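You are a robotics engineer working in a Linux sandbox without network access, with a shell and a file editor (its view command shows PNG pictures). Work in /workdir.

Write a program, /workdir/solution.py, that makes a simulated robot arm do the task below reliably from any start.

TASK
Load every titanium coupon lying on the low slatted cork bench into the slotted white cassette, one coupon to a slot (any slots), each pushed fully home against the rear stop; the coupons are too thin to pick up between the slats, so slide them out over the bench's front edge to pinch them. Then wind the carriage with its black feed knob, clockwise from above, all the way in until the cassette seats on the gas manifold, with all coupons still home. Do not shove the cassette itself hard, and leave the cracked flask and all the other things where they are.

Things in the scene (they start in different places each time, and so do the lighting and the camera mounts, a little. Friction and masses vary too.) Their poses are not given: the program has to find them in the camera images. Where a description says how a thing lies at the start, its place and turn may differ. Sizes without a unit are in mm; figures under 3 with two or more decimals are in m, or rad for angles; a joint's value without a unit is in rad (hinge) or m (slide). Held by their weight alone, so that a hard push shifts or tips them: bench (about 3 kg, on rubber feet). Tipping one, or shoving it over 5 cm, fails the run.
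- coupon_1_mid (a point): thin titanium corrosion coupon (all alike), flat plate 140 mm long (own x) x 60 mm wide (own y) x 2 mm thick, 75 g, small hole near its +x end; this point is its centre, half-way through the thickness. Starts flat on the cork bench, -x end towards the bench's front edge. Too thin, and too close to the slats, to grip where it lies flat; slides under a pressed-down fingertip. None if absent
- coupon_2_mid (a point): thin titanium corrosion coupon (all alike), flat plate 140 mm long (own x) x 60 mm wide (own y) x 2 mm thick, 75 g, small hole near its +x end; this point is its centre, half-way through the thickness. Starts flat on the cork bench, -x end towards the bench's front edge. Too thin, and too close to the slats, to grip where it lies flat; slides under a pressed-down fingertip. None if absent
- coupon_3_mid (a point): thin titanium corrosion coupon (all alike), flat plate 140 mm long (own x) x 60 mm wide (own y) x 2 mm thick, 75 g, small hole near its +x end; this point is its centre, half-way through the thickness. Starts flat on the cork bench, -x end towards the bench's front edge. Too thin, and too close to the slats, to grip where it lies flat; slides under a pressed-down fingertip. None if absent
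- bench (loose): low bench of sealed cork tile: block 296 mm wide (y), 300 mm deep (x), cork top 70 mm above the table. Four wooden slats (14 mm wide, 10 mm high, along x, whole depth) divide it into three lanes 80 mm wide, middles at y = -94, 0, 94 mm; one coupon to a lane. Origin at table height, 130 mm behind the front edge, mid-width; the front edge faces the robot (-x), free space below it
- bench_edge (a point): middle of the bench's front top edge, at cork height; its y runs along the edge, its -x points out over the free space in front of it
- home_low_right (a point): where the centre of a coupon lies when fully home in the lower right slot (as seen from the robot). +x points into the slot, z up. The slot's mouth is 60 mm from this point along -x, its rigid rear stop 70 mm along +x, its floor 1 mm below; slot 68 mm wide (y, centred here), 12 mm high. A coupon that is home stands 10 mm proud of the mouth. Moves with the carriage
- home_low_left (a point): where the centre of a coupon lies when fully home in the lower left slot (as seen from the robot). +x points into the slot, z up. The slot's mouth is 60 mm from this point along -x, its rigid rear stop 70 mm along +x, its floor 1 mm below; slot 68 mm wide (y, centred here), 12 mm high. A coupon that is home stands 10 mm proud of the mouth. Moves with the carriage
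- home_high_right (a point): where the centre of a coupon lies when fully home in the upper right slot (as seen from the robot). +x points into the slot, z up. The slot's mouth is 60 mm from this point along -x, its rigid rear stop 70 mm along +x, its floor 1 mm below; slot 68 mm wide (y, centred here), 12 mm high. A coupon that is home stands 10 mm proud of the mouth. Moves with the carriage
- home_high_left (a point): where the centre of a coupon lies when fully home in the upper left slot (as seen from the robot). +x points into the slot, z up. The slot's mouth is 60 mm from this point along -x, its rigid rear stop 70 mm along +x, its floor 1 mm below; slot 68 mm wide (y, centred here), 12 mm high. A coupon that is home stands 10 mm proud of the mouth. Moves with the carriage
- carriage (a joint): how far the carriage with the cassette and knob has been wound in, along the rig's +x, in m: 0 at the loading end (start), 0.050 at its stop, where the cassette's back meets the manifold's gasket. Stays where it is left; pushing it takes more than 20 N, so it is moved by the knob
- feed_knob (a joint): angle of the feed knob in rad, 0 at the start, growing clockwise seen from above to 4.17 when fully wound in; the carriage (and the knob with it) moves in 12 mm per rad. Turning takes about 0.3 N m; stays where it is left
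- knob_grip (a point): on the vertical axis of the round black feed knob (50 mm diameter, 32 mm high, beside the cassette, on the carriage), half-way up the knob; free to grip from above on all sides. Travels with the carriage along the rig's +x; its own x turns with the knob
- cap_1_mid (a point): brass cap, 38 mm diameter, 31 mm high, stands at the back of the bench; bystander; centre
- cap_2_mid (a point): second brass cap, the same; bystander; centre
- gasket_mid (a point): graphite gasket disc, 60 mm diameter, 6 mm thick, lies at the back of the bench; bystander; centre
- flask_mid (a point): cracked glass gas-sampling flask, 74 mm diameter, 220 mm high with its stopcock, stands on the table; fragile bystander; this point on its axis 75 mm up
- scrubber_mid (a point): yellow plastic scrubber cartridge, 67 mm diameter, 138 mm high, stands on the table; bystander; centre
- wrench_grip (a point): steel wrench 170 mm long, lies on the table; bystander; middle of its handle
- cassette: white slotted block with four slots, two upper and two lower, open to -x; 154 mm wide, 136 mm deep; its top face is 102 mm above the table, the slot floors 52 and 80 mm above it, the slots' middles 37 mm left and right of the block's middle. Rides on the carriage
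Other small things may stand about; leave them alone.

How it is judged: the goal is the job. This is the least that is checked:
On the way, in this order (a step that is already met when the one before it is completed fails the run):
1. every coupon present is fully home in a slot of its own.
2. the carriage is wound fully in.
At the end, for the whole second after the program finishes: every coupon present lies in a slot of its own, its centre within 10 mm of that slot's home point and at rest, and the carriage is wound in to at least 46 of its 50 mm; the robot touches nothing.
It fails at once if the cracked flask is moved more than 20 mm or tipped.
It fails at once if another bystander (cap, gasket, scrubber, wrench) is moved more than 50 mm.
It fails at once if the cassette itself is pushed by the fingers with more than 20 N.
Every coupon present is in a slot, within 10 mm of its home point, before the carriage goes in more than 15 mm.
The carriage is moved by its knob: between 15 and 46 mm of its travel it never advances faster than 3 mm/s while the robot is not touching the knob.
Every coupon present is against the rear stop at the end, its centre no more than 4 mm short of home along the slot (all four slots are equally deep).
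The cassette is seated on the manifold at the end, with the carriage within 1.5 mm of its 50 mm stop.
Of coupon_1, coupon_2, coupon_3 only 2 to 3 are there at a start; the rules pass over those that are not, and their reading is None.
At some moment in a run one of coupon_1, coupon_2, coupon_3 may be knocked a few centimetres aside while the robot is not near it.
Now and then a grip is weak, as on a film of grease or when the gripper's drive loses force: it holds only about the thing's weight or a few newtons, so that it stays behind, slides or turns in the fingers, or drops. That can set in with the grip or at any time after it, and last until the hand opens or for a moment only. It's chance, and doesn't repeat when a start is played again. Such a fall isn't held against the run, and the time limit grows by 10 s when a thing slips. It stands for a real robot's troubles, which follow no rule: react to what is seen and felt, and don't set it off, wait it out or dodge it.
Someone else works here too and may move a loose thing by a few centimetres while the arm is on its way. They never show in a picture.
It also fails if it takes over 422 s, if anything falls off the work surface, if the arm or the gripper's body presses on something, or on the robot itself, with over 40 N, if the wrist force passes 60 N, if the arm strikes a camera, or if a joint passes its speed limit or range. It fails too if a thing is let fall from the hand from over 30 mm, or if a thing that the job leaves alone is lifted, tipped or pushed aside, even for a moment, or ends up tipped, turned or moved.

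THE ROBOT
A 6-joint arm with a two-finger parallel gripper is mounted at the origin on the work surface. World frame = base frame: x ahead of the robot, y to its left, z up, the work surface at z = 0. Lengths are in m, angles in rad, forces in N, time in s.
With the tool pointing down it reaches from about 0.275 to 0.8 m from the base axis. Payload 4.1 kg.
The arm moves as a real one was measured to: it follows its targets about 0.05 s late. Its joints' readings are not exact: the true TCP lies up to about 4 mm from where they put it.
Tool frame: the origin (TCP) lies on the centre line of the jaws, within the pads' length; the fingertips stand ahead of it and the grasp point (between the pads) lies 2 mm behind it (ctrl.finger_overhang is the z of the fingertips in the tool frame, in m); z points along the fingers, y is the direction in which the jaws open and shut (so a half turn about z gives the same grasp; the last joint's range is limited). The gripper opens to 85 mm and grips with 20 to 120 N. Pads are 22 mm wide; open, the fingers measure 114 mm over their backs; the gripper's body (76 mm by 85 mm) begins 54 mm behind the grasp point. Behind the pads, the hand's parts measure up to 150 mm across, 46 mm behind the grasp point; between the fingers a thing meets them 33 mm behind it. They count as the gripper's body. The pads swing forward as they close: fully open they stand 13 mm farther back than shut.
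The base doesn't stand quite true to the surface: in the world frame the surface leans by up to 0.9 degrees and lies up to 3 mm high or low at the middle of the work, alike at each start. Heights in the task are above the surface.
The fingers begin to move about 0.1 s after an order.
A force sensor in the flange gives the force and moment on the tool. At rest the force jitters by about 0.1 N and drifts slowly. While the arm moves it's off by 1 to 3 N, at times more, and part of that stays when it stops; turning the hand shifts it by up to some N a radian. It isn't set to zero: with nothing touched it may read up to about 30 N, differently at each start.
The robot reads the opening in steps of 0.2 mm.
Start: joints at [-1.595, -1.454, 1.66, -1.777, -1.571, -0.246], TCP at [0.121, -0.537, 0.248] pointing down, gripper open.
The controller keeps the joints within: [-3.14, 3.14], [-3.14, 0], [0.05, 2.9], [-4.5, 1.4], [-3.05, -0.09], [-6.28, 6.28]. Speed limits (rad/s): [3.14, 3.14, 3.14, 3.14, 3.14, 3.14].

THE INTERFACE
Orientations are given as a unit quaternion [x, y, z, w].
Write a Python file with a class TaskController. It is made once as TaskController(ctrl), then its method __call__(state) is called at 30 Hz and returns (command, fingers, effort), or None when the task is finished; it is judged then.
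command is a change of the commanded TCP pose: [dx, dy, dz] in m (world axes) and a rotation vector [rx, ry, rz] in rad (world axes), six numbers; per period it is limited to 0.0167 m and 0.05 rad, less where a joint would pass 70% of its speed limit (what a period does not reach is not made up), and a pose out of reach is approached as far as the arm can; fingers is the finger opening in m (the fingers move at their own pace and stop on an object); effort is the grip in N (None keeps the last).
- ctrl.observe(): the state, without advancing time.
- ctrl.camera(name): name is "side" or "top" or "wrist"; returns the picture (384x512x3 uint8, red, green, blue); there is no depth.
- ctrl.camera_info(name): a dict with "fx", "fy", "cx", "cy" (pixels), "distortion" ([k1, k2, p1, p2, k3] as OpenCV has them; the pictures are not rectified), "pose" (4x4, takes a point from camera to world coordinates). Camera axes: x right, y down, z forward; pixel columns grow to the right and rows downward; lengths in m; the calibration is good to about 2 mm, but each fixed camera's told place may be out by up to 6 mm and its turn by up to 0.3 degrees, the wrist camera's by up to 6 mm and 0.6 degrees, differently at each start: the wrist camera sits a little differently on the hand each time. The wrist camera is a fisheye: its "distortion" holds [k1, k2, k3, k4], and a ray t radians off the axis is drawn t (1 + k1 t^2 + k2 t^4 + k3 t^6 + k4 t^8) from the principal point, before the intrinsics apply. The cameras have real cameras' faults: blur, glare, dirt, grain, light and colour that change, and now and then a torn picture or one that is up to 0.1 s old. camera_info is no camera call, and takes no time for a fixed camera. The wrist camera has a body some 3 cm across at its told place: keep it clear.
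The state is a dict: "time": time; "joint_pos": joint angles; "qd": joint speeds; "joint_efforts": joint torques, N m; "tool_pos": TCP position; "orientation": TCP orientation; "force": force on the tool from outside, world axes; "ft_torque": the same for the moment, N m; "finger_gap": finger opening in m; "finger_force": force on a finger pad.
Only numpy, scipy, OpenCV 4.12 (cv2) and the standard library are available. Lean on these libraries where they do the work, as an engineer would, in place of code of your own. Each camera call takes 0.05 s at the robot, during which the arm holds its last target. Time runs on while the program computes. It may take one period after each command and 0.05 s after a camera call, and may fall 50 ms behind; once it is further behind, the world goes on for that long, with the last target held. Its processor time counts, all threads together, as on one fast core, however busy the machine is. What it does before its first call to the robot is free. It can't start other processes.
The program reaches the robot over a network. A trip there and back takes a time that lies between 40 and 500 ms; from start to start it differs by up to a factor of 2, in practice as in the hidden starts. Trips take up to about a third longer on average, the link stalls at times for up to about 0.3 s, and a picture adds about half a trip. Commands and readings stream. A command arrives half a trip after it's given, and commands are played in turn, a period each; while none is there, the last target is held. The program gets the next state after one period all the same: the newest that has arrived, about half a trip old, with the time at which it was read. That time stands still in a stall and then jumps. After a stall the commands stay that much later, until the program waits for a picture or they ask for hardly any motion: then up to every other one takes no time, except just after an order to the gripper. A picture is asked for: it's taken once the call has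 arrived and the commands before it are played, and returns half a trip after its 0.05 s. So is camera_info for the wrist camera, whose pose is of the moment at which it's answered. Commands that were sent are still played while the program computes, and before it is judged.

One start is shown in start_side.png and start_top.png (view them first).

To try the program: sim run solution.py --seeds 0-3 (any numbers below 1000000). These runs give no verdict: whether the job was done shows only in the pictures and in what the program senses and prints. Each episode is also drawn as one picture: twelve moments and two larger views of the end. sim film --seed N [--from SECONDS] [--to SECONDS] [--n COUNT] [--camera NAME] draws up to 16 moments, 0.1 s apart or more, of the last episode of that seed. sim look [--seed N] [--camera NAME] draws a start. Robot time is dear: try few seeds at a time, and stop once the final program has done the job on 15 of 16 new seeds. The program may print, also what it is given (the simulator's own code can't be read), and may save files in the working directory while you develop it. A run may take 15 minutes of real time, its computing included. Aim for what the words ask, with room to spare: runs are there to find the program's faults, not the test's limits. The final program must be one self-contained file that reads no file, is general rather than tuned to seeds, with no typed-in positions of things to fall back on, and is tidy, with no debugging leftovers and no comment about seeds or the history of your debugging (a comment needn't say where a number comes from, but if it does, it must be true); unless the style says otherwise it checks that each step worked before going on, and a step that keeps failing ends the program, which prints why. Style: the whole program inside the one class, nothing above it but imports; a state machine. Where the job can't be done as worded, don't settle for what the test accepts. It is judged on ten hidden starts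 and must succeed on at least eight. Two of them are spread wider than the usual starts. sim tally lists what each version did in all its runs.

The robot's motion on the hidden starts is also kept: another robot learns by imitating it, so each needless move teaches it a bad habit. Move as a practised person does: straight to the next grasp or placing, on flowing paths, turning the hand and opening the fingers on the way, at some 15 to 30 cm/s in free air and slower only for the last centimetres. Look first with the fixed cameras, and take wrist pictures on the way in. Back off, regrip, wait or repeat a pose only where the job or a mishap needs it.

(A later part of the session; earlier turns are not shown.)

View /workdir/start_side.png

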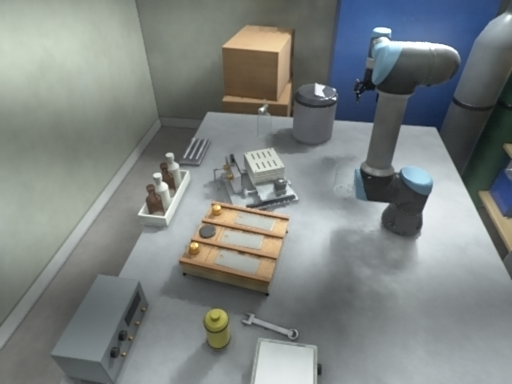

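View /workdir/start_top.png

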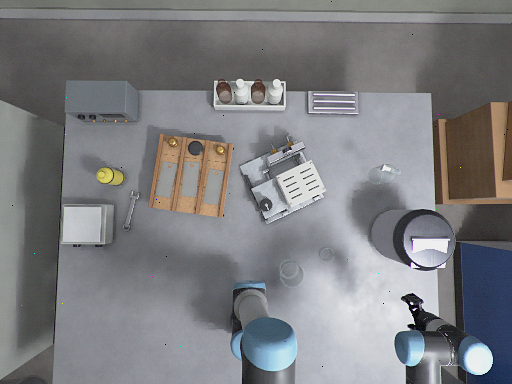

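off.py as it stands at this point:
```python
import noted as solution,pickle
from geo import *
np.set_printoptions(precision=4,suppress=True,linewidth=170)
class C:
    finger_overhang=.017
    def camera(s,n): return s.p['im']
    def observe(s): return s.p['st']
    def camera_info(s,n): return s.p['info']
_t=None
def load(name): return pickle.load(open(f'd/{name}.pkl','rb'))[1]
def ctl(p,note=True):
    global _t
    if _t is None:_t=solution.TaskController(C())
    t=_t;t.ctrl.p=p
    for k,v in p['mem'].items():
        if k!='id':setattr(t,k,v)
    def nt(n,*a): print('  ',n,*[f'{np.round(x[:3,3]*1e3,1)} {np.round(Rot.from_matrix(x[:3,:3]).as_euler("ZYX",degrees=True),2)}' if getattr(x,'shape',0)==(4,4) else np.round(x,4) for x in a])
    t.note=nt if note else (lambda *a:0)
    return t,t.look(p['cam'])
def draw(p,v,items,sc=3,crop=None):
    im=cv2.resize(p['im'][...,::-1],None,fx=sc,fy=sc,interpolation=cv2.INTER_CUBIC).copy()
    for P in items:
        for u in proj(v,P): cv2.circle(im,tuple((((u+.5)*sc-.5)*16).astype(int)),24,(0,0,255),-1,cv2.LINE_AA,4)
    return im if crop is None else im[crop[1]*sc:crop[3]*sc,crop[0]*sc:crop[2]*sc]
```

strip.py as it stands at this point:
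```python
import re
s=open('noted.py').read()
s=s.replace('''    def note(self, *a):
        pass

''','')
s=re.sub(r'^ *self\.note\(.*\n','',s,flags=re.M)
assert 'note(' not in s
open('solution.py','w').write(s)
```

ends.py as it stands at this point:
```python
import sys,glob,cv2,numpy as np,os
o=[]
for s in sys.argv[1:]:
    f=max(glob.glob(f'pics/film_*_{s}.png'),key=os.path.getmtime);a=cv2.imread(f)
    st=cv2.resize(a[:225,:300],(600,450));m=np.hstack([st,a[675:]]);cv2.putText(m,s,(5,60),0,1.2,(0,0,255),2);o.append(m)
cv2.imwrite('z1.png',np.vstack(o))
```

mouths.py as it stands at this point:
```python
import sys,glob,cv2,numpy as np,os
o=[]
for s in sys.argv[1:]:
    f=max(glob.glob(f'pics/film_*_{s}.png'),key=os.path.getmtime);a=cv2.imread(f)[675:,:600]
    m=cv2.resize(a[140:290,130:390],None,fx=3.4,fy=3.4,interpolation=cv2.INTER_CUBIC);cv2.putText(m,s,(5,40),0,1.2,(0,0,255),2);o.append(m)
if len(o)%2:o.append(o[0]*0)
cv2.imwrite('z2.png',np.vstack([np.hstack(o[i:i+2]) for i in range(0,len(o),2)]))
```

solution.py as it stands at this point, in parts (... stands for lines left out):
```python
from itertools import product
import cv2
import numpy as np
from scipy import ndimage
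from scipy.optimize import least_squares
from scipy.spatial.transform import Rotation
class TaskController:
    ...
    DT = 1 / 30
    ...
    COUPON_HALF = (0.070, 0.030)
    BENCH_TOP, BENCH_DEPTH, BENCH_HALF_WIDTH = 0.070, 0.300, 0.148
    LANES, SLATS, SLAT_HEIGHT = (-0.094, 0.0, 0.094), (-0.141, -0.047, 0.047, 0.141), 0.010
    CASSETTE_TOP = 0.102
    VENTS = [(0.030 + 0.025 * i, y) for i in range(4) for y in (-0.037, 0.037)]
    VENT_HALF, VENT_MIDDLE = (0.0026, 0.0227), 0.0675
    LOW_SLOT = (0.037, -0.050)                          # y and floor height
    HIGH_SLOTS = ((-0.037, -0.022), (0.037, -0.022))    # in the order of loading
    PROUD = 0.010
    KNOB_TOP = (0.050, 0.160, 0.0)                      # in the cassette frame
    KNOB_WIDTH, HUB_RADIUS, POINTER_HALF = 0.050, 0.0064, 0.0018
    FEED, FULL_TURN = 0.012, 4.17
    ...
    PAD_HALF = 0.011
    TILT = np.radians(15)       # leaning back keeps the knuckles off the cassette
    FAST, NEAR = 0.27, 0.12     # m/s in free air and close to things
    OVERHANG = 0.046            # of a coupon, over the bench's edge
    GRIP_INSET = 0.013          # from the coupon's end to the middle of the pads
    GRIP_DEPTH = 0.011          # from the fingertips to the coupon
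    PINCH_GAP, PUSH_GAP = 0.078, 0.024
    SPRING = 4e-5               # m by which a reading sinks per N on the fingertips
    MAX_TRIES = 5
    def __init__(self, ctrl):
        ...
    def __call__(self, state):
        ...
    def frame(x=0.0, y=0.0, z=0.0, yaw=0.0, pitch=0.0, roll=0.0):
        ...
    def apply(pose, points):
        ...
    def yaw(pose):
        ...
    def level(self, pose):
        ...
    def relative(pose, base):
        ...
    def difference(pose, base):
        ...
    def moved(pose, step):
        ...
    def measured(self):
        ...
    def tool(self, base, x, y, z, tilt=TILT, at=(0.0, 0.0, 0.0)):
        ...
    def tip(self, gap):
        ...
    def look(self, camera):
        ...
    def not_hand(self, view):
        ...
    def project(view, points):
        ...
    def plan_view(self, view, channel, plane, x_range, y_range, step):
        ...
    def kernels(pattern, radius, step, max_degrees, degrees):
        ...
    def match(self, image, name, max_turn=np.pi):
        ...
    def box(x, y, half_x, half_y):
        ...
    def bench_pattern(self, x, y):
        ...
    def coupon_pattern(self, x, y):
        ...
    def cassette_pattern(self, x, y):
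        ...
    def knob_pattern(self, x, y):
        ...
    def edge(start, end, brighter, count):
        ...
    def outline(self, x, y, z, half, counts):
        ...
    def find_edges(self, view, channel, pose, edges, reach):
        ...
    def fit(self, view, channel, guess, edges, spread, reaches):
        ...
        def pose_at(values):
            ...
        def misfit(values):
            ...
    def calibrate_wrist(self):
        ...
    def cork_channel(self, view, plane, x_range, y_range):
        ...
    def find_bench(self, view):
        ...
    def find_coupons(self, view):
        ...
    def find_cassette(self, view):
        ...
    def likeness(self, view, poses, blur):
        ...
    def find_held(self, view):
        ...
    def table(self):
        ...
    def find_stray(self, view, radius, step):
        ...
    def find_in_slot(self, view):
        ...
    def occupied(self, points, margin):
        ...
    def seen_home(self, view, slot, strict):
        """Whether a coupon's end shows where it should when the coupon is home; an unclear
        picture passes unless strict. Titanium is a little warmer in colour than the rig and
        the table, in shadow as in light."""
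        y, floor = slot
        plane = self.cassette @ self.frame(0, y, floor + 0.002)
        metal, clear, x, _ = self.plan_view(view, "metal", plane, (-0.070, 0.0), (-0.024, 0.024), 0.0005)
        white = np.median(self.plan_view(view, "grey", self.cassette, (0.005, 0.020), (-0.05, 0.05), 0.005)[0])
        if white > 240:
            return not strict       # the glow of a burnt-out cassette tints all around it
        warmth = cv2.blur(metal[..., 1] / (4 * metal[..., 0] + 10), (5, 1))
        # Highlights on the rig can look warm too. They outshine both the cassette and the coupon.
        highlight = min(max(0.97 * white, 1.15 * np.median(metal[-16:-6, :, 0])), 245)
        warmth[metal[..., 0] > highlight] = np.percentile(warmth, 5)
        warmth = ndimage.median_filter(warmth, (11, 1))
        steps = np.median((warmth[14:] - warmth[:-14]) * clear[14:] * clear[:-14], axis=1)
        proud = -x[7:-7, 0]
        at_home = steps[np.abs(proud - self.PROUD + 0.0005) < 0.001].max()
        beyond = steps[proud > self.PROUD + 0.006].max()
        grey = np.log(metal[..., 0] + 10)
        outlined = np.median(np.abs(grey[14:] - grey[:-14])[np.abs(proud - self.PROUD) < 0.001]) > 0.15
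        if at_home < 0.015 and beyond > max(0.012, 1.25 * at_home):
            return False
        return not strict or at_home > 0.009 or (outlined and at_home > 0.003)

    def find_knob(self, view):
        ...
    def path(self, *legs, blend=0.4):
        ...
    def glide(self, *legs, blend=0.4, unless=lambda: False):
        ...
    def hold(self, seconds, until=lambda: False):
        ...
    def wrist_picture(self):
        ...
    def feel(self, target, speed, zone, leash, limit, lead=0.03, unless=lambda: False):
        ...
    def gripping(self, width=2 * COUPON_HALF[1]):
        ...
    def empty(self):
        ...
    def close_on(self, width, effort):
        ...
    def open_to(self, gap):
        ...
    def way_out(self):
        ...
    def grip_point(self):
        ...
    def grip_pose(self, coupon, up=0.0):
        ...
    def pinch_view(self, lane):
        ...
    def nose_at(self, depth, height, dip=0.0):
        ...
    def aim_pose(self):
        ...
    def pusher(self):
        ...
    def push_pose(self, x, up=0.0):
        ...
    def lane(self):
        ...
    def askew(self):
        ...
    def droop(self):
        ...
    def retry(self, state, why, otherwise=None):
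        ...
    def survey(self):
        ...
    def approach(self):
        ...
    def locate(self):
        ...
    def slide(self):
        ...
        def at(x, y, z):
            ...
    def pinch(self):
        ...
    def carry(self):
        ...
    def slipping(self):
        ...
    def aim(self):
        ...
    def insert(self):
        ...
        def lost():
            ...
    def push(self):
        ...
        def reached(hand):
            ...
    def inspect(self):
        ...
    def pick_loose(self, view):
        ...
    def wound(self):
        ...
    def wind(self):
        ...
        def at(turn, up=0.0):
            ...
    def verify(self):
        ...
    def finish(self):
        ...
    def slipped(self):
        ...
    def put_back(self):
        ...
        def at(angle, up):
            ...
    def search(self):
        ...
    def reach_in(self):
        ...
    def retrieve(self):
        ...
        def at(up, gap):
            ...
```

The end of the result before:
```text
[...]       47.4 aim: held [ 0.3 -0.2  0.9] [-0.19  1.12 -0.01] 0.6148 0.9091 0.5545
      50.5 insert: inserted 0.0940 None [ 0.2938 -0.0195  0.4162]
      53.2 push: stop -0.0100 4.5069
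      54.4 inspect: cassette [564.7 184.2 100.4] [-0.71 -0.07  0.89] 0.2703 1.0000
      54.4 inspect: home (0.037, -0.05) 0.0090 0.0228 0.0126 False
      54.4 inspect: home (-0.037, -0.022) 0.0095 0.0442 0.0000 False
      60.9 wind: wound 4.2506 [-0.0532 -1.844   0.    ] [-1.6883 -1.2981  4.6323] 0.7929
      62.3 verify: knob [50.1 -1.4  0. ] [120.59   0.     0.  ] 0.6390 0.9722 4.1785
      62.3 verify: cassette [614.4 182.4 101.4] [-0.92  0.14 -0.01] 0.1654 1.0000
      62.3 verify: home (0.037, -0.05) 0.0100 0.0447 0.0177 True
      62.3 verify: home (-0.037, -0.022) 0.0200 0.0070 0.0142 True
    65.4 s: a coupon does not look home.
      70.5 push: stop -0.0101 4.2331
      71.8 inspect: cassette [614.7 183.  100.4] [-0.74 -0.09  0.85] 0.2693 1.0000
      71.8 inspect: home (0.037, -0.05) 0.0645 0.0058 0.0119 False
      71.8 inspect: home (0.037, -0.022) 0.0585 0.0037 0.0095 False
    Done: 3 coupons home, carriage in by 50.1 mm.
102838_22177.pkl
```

```bash
cd /workdir && cat > t19.py <<'E'
from off import *
import sys
P=[p for p in load(sys.argv[1]) if p['tag'].split()[0] in('inspect','verify')];rows=[]
for p in P:
    t,v=ctl(p,False)
    if p['tag'][0]=='v':t.find_knob(v)
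    t.find_cassette(v);im=p['im'].astype('f4');v['rgb']=im[...,::-1].copy()
    r=[]
    for z in(-.020,-.048):
        pl=t.cassette@t.frame(0,0,z)
        a=t.plan_view(v,'rgb',pl,(-.07,.02),(-.09,.09),.0004)[0];m=t.plan_view(v,'metal',pl,(-.07,.02),(-.09,.09),.0004)[0]
        w=np.clip(m[...,1]/(4*m[...,0]+10)*2500+128,0,255)
        r+=[a,np.dstack([w]*3)]
    rows.append(np.hstack(r))
cv2.imwrite('z1.png',np.vstack(rows).astype('u1'))
E
python3 t19.py 102838_22177
```

View /workdir/z1.png

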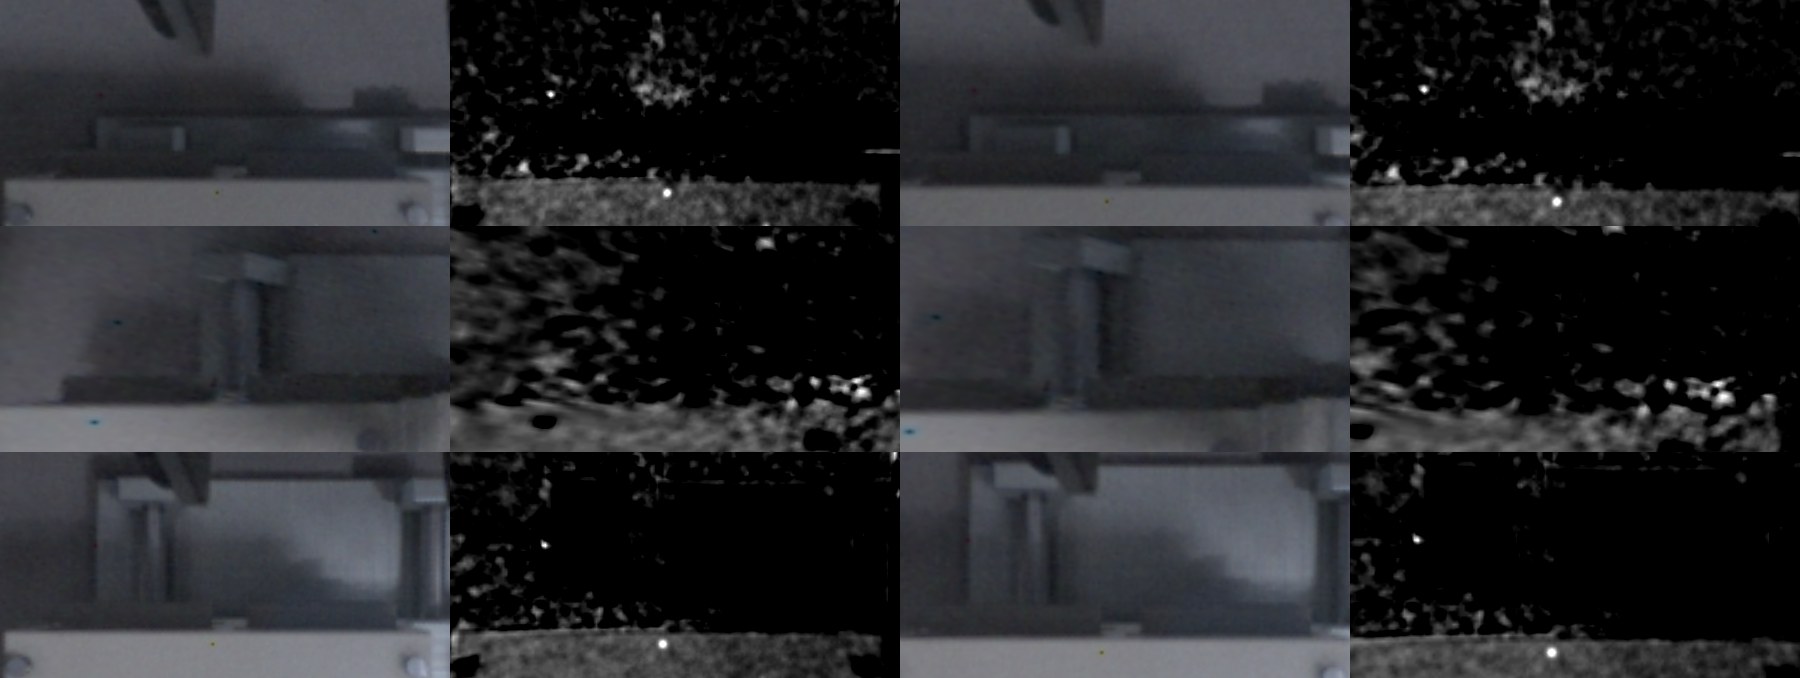

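```bash
cd /workdir && cat > t20.py <<'E'
from off import *
import glob,os
n=0
for f in sorted(glob.glob('d/[01]*.pkl'),key=os.path.getmtime)[5:]:
    for p in load(f[2:-4]):
        k=p['tag'].split()[0]
        if k in('inspect','verify'):
            t,v=ctl(p,False)
            if k=='verify':
                if 'loaded' in p['mem']:t.turned=0 if p['mem'].get('turned',0)>4 and 'pushed_again' not in p['mem'] and 'felt' not in p['mem'] else t.turned
                t.find_knob(v)
            if not t.find_cassette(v):continue
            for sl in t.loaded:
                L=[];t.note=lambda *a:L.append(a);ok=t.seen_home(v,sl,not t.wound());n+=1
                if L and (not ok or L[-1][4]>.011): a=L[-1];print(f,p['tag'],sl,'ok ' if ok else 'OUT',f'{a[2]*1e3:.1f} home {a[3]*1e3:.1f} beyond {a[4]*1e3:.1f}',a[5])
print(n)
E
python3 t20.py
```

```text
d/083356_705.pkl inspect 47.6 (0.037, -0.022) ok  9.5 home 44.8 beyond 19.9 True
d/083356_705.pkl verify 53.4 (0.037, -0.022) ok  13.0 home 43.9 beyond 22.3 True
d/083356_705.pkl verify 53.4 (-0.037, -0.022) ok  13.0 home 39.7 beyond 22.3 True
d/083356_705.pkl verify 58.1 (0.037, -0.022) ok  7.0 home 44.8 beyond 15.2 True
d/083658_34168.pkl inspect 40.5 (0.037, -0.022) ok  13.5 home 17.3 beyond 17.7 False
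d/083658_21956.pkl inspect 38.1 (0.037, -0.022) ok  8.5 home 31.6 beyond 11.3 True
d/083658_8235.pkl inspect 55.5 (0.037, -0.05) OUT 22.0 home -2.3 beyond 53.9 False
d/083658_8235.pkl inspect 55.5 (0.037, -0.022) OUT 29.0 home 2.5 beyond 53.5 True
d/083658_8235.pkl verify 63.4 (0.037, -0.05) OUT 28.0 home 5.1 beyond 42.1 False
d/083658_8235.pkl verify 63.4 (0.037, -0.022) OUT 26.0 home -0.8 beyond 46.1 False
d/083658_8984.pkl inspect 63.5 (0.037, -0.05) ok  11.0 home 25.6 beyond 23.1 False
d/083658_8984.pkl inspect 63.5 (0.037, -0.022) OUT 18.0 home 8.6 beyond 26.0 True
d/083658_8984.pkl inspect 63.5 (-0.037, -0.022) ok  10.5 home 42.0 beyond 12.2 True
d/083658_8984.pkl verify 71.8 (0.037, -0.05) ok  11.0 home 31.6 beyond 13.0 True
d/083947_14803.pkl inspect 53.2 (0.037, -0.05) OUT 17.0 home 2.3 beyond 32.2 False
d/083947_14803.pkl inspect 53.2 (-0.037, -0.022) OUT 31.0 home -2.8 beyond 47.5 False
d/083947_14803.pkl inspect 53.2 (0.037, -0.022) OUT 23.0 home 1.2 beyond 34.2 False
d/083947_14803.pkl verify 61.1 (0.037, -0.05) OUT 16.5 home 3.7 beyond 31.1 False
d/083947_14803.pkl verify 61.1 (-0.037, -0.022) OUT 29.5 home -1.2 beyond 45.2 False
d/083947_14803.pkl verify 61.1 (0.037, -0.022) OUT 18.0 home 4.5 beyond 48.8 False
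d/084113_50312.pkl inspect 59.7 (0.037, -0.05) OUT 35.5 home -0.0 beyond 35.6 False
d/084113_50312.pkl inspect 59.7 (-0.037, -0.022) OUT 15.5 home 2.5 beyond 44.3 False
d/084113_50312.pkl inspect 59.7 (0.037, -0.022) OUT 38.5 home 0.9 beyond 35.7 False
d/084113_50312.pkl verify 68.0 (0.037, -0.05) OUT 33.5 home 0.9 beyond 50.1 False
d/084113_50312.pkl verify 68.0 (-0.037, -0.022) OUT 15.5 home 4.9 beyond 37.8 False
d/084113_50312.pkl verify 68.0 (0.037, -0.022) OUT 33.5 home 2.4 beyond 62.4 False
d/084614_32368.pkl verify 49.2 (0.037, -0.022) ok  10.0 home 32.0 beyond 24.6 True
d/084614_21424.pkl inspect 42.7 (0.037, -0.022) ok  21.5 home 3.9 beyond 11.4 True
d/084614_8235.pkl inspect 59.7 (0.037, -0.05) ok  6.5 home 34.7 beyond 21.9 True
d/084614_8235.pkl inspect 59.7 (-0.037, -0.022) OUT 38.0 home -0.8 beyond 46.0 True
d/084614_8235.pkl inspect 59.7 (0.037, -0.022) ok  9.0 home 37.6 beyond 12.4 True
d/084928_25262.pkl inspect 111.6 (0.037, -0.05) ok  9.5 home 20.6 beyond 15.5 True
d/084928_22798.pkl inspect 125.1 (0.037, -0.05) OUT 32.0 home -6.4 beyond 13.3 False
d/084928_22798.pkl inspect 125.1 (0.037, -0.022) OUT 28.5 home -5.3 beyond 13.0 False
d/085542_12914.pkl inspect 126.6 (-0.037, -0.022) ok  9.5 home 34.4 beyond 13.4 True
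d/090538_15450.pkl inspect 96.9 (0.037, -0.05) ok  9.5 home 28.2 beyond 17.0 True
d/090538_15450.pkl inspect 96.9 (0.037, -0.022) ok  10.5 home 28.7 beyond 17.4 True
d/090538_15450.pkl verify 104.9 (0.037, -0.05) ok  11.0 home 31.7 beyond 11.7 True
d/091742_11237.pkl inspect 65.6 (0.037, -0.05) ok  22.0 home 22.7 beyond 31.9 True
d/091742_11237.pkl inspect 65.6 (-0.037, -0.022) ok  10.0 home 23.9 beyond 12.9 True
d/091742_11237.pkl inspect 65.6 (0.037, -0.022) ok  21.5 home 23.7 beyond 29.9 True
d/091742_11237.pkl inspect 69.8 (-0.037, -0.022) ok  10.0 home 24.6 beyond 18.5 True
d/091742_11237.pkl inspect 69.8 (0.037, -0.022) ok  20.0 home 21.2 beyond 26.9 True
d/091742_11237.pkl inspect 69.8 (0.037, -0.05) ok  22.0 home 20.1 beyond 28.7 True
d/091742_11237.pkl inspect 73.9 (-0.037, -0.022) ok  9.0 home 23.3 beyond 16.7 True
d/091742_11237.pkl inspect 73.9 (0.037, -0.05) ok  20.0 home 21.8 beyond 31.1 True
d/091742_11237.pkl inspect 73.9 (0.037, -0.022) ok  20.0 home 20.3 beyond 29.9 True
d/091742_11237.pkl verify 81.9 (0.037, -0.05) ok  8.5 home 16.5 beyond 16.2 True
d/091742_11237.pkl verify 81.9 (0.037, -0.022) ok  14.5 home 21.9 beyond 26.3 True
d/095447_37241.pkl inspect 45.4 (-0.037, -0.022) OUT 18.5 home -2.3 beyond 2.9 False
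d/095447_37241.pkl inspect 45.4 (0.037, -0.022) ok  12.0 home 26.7 beyond 15.9 False
d/095447_37241.pkl inspect 54.5 (0.037, -0.022) ok  10.5 home 25.1 beyond 13.3 False
d/095810_37241.pkl inspect 45.4 (-0.037, -0.022) OUT 18.5 home -2.6 beyond 2.8 False
d/095810_37241.pkl inspect 45.4 (0.037, -0.022) ok  12.0 home 26.3 beyond 16.6 False
d/095810_37241.pkl inspect 52.7 (0.037, -0.022) ok  10.5 home 26.5 beyond 15.2 False
d/095810_37241.pkl verify 61.2 (0.037, -0.022) ok  11.5 home 22.1 beyond 12.2 False
d/102838_22177.pkl inspect 54.4 (0.037, -0.05) ok  9.0 home 22.8 beyond 12.6 False
d/102838_22177.pkl verify 62.3 (0.037, -0.05) ok  10.0 home 44.7 beyond 17.7 True
d/102838_22177.pkl verify 62.3 (-0.037, -0.022) OUT 20.0 home 7.0 beyond 14.2 True
d/102838_22177.pkl verify 62.3 (0.037, -0.022) ok  12.0 home 34.4 beyond 14.7 True
d/102838_22177.pkl inspect 71.8 (0.037, -0.05) ok  64.5 home 5.8 beyond 11.9 False
156
```

```bash
cd /workdir && sed -i 's/beyond > max(0.012, 1.25 \* at_home)/beyond > max(0.02 if outlined else 0.012, 1.25 * at_home)/' noted.py && python3 t20.py | grep -c OUT; python3 strip.py && awk 'length>120' solution.py; md5sum solution.py; sim run solution.py --seeds 142-145 | grep -v -e drawn -e printed; sim tally | tail -1; python3 ends.py 142 143 144 145; python3 mouths.py 142 143 144 145
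```

View /workdir/z1.png

View /workdir/z2.png

```text
22
33bcc1f931a2949c74ea908e6b6bd410  solution.py
seed 142: ran (74.11 s, 1.82 s of it while the program computed)
  peaks (forces smoothed over 0.04 s; joint_speed as a share of its limit): {'wrist_N': 17.56, 'joint_speed': 0.42}
    30.9 s: the coupon slips in the fingers.
    Done: 3 coupons home, carriage in by 50.1 mm.
seed 143: ran (82.09 s, 1.81 s of it while the program computed)
  peaks (forces smoothed over 0.04 s; joint_speed as a share of its limit): {'wrist_N': 17.03, 'joint_speed': 0.41}; upsets: ['coupon_1 knocked at 36.5 s']
    46.5 s: the coupon has shifted in the fingers.
    61.9 s: a coupon does not look home.
    67.2 s: a coupon does not look home.
    Done: 3 coupons home, carriage in by 49.9 mm.
seed 144: ran (51.91 s, 1.61 s of it while the program computed)
  peaks (forces smoothed over 0.04 s; joint_speed as a share of its limit): {'wrist_N': 22.18, 'joint_speed': 0.41}
    Done: 2 coupons home, carriage in by 49.9 mm.
seed 145: ran (71.45 s, 2.01 s of it while the program computed)
  peaks (forces smoothed over 0.04 s; joint_speed as a share of its limit): {'wrist_N': 31.99, 'joint_speed': 0.44}; upsets: ['coupon_3 knocked at 27.4 s']
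    34.7 s: the coupon catches on the slot.
    Done: 3 coupons home, carriage in by 62.6 mm.
4 run
version 36, solution.py as it stands: 4 runs, on seeds 142-145; peak wrist force 32 N, highest fall 2 mm, largest shift of a thing to be left alone 0 mm
```

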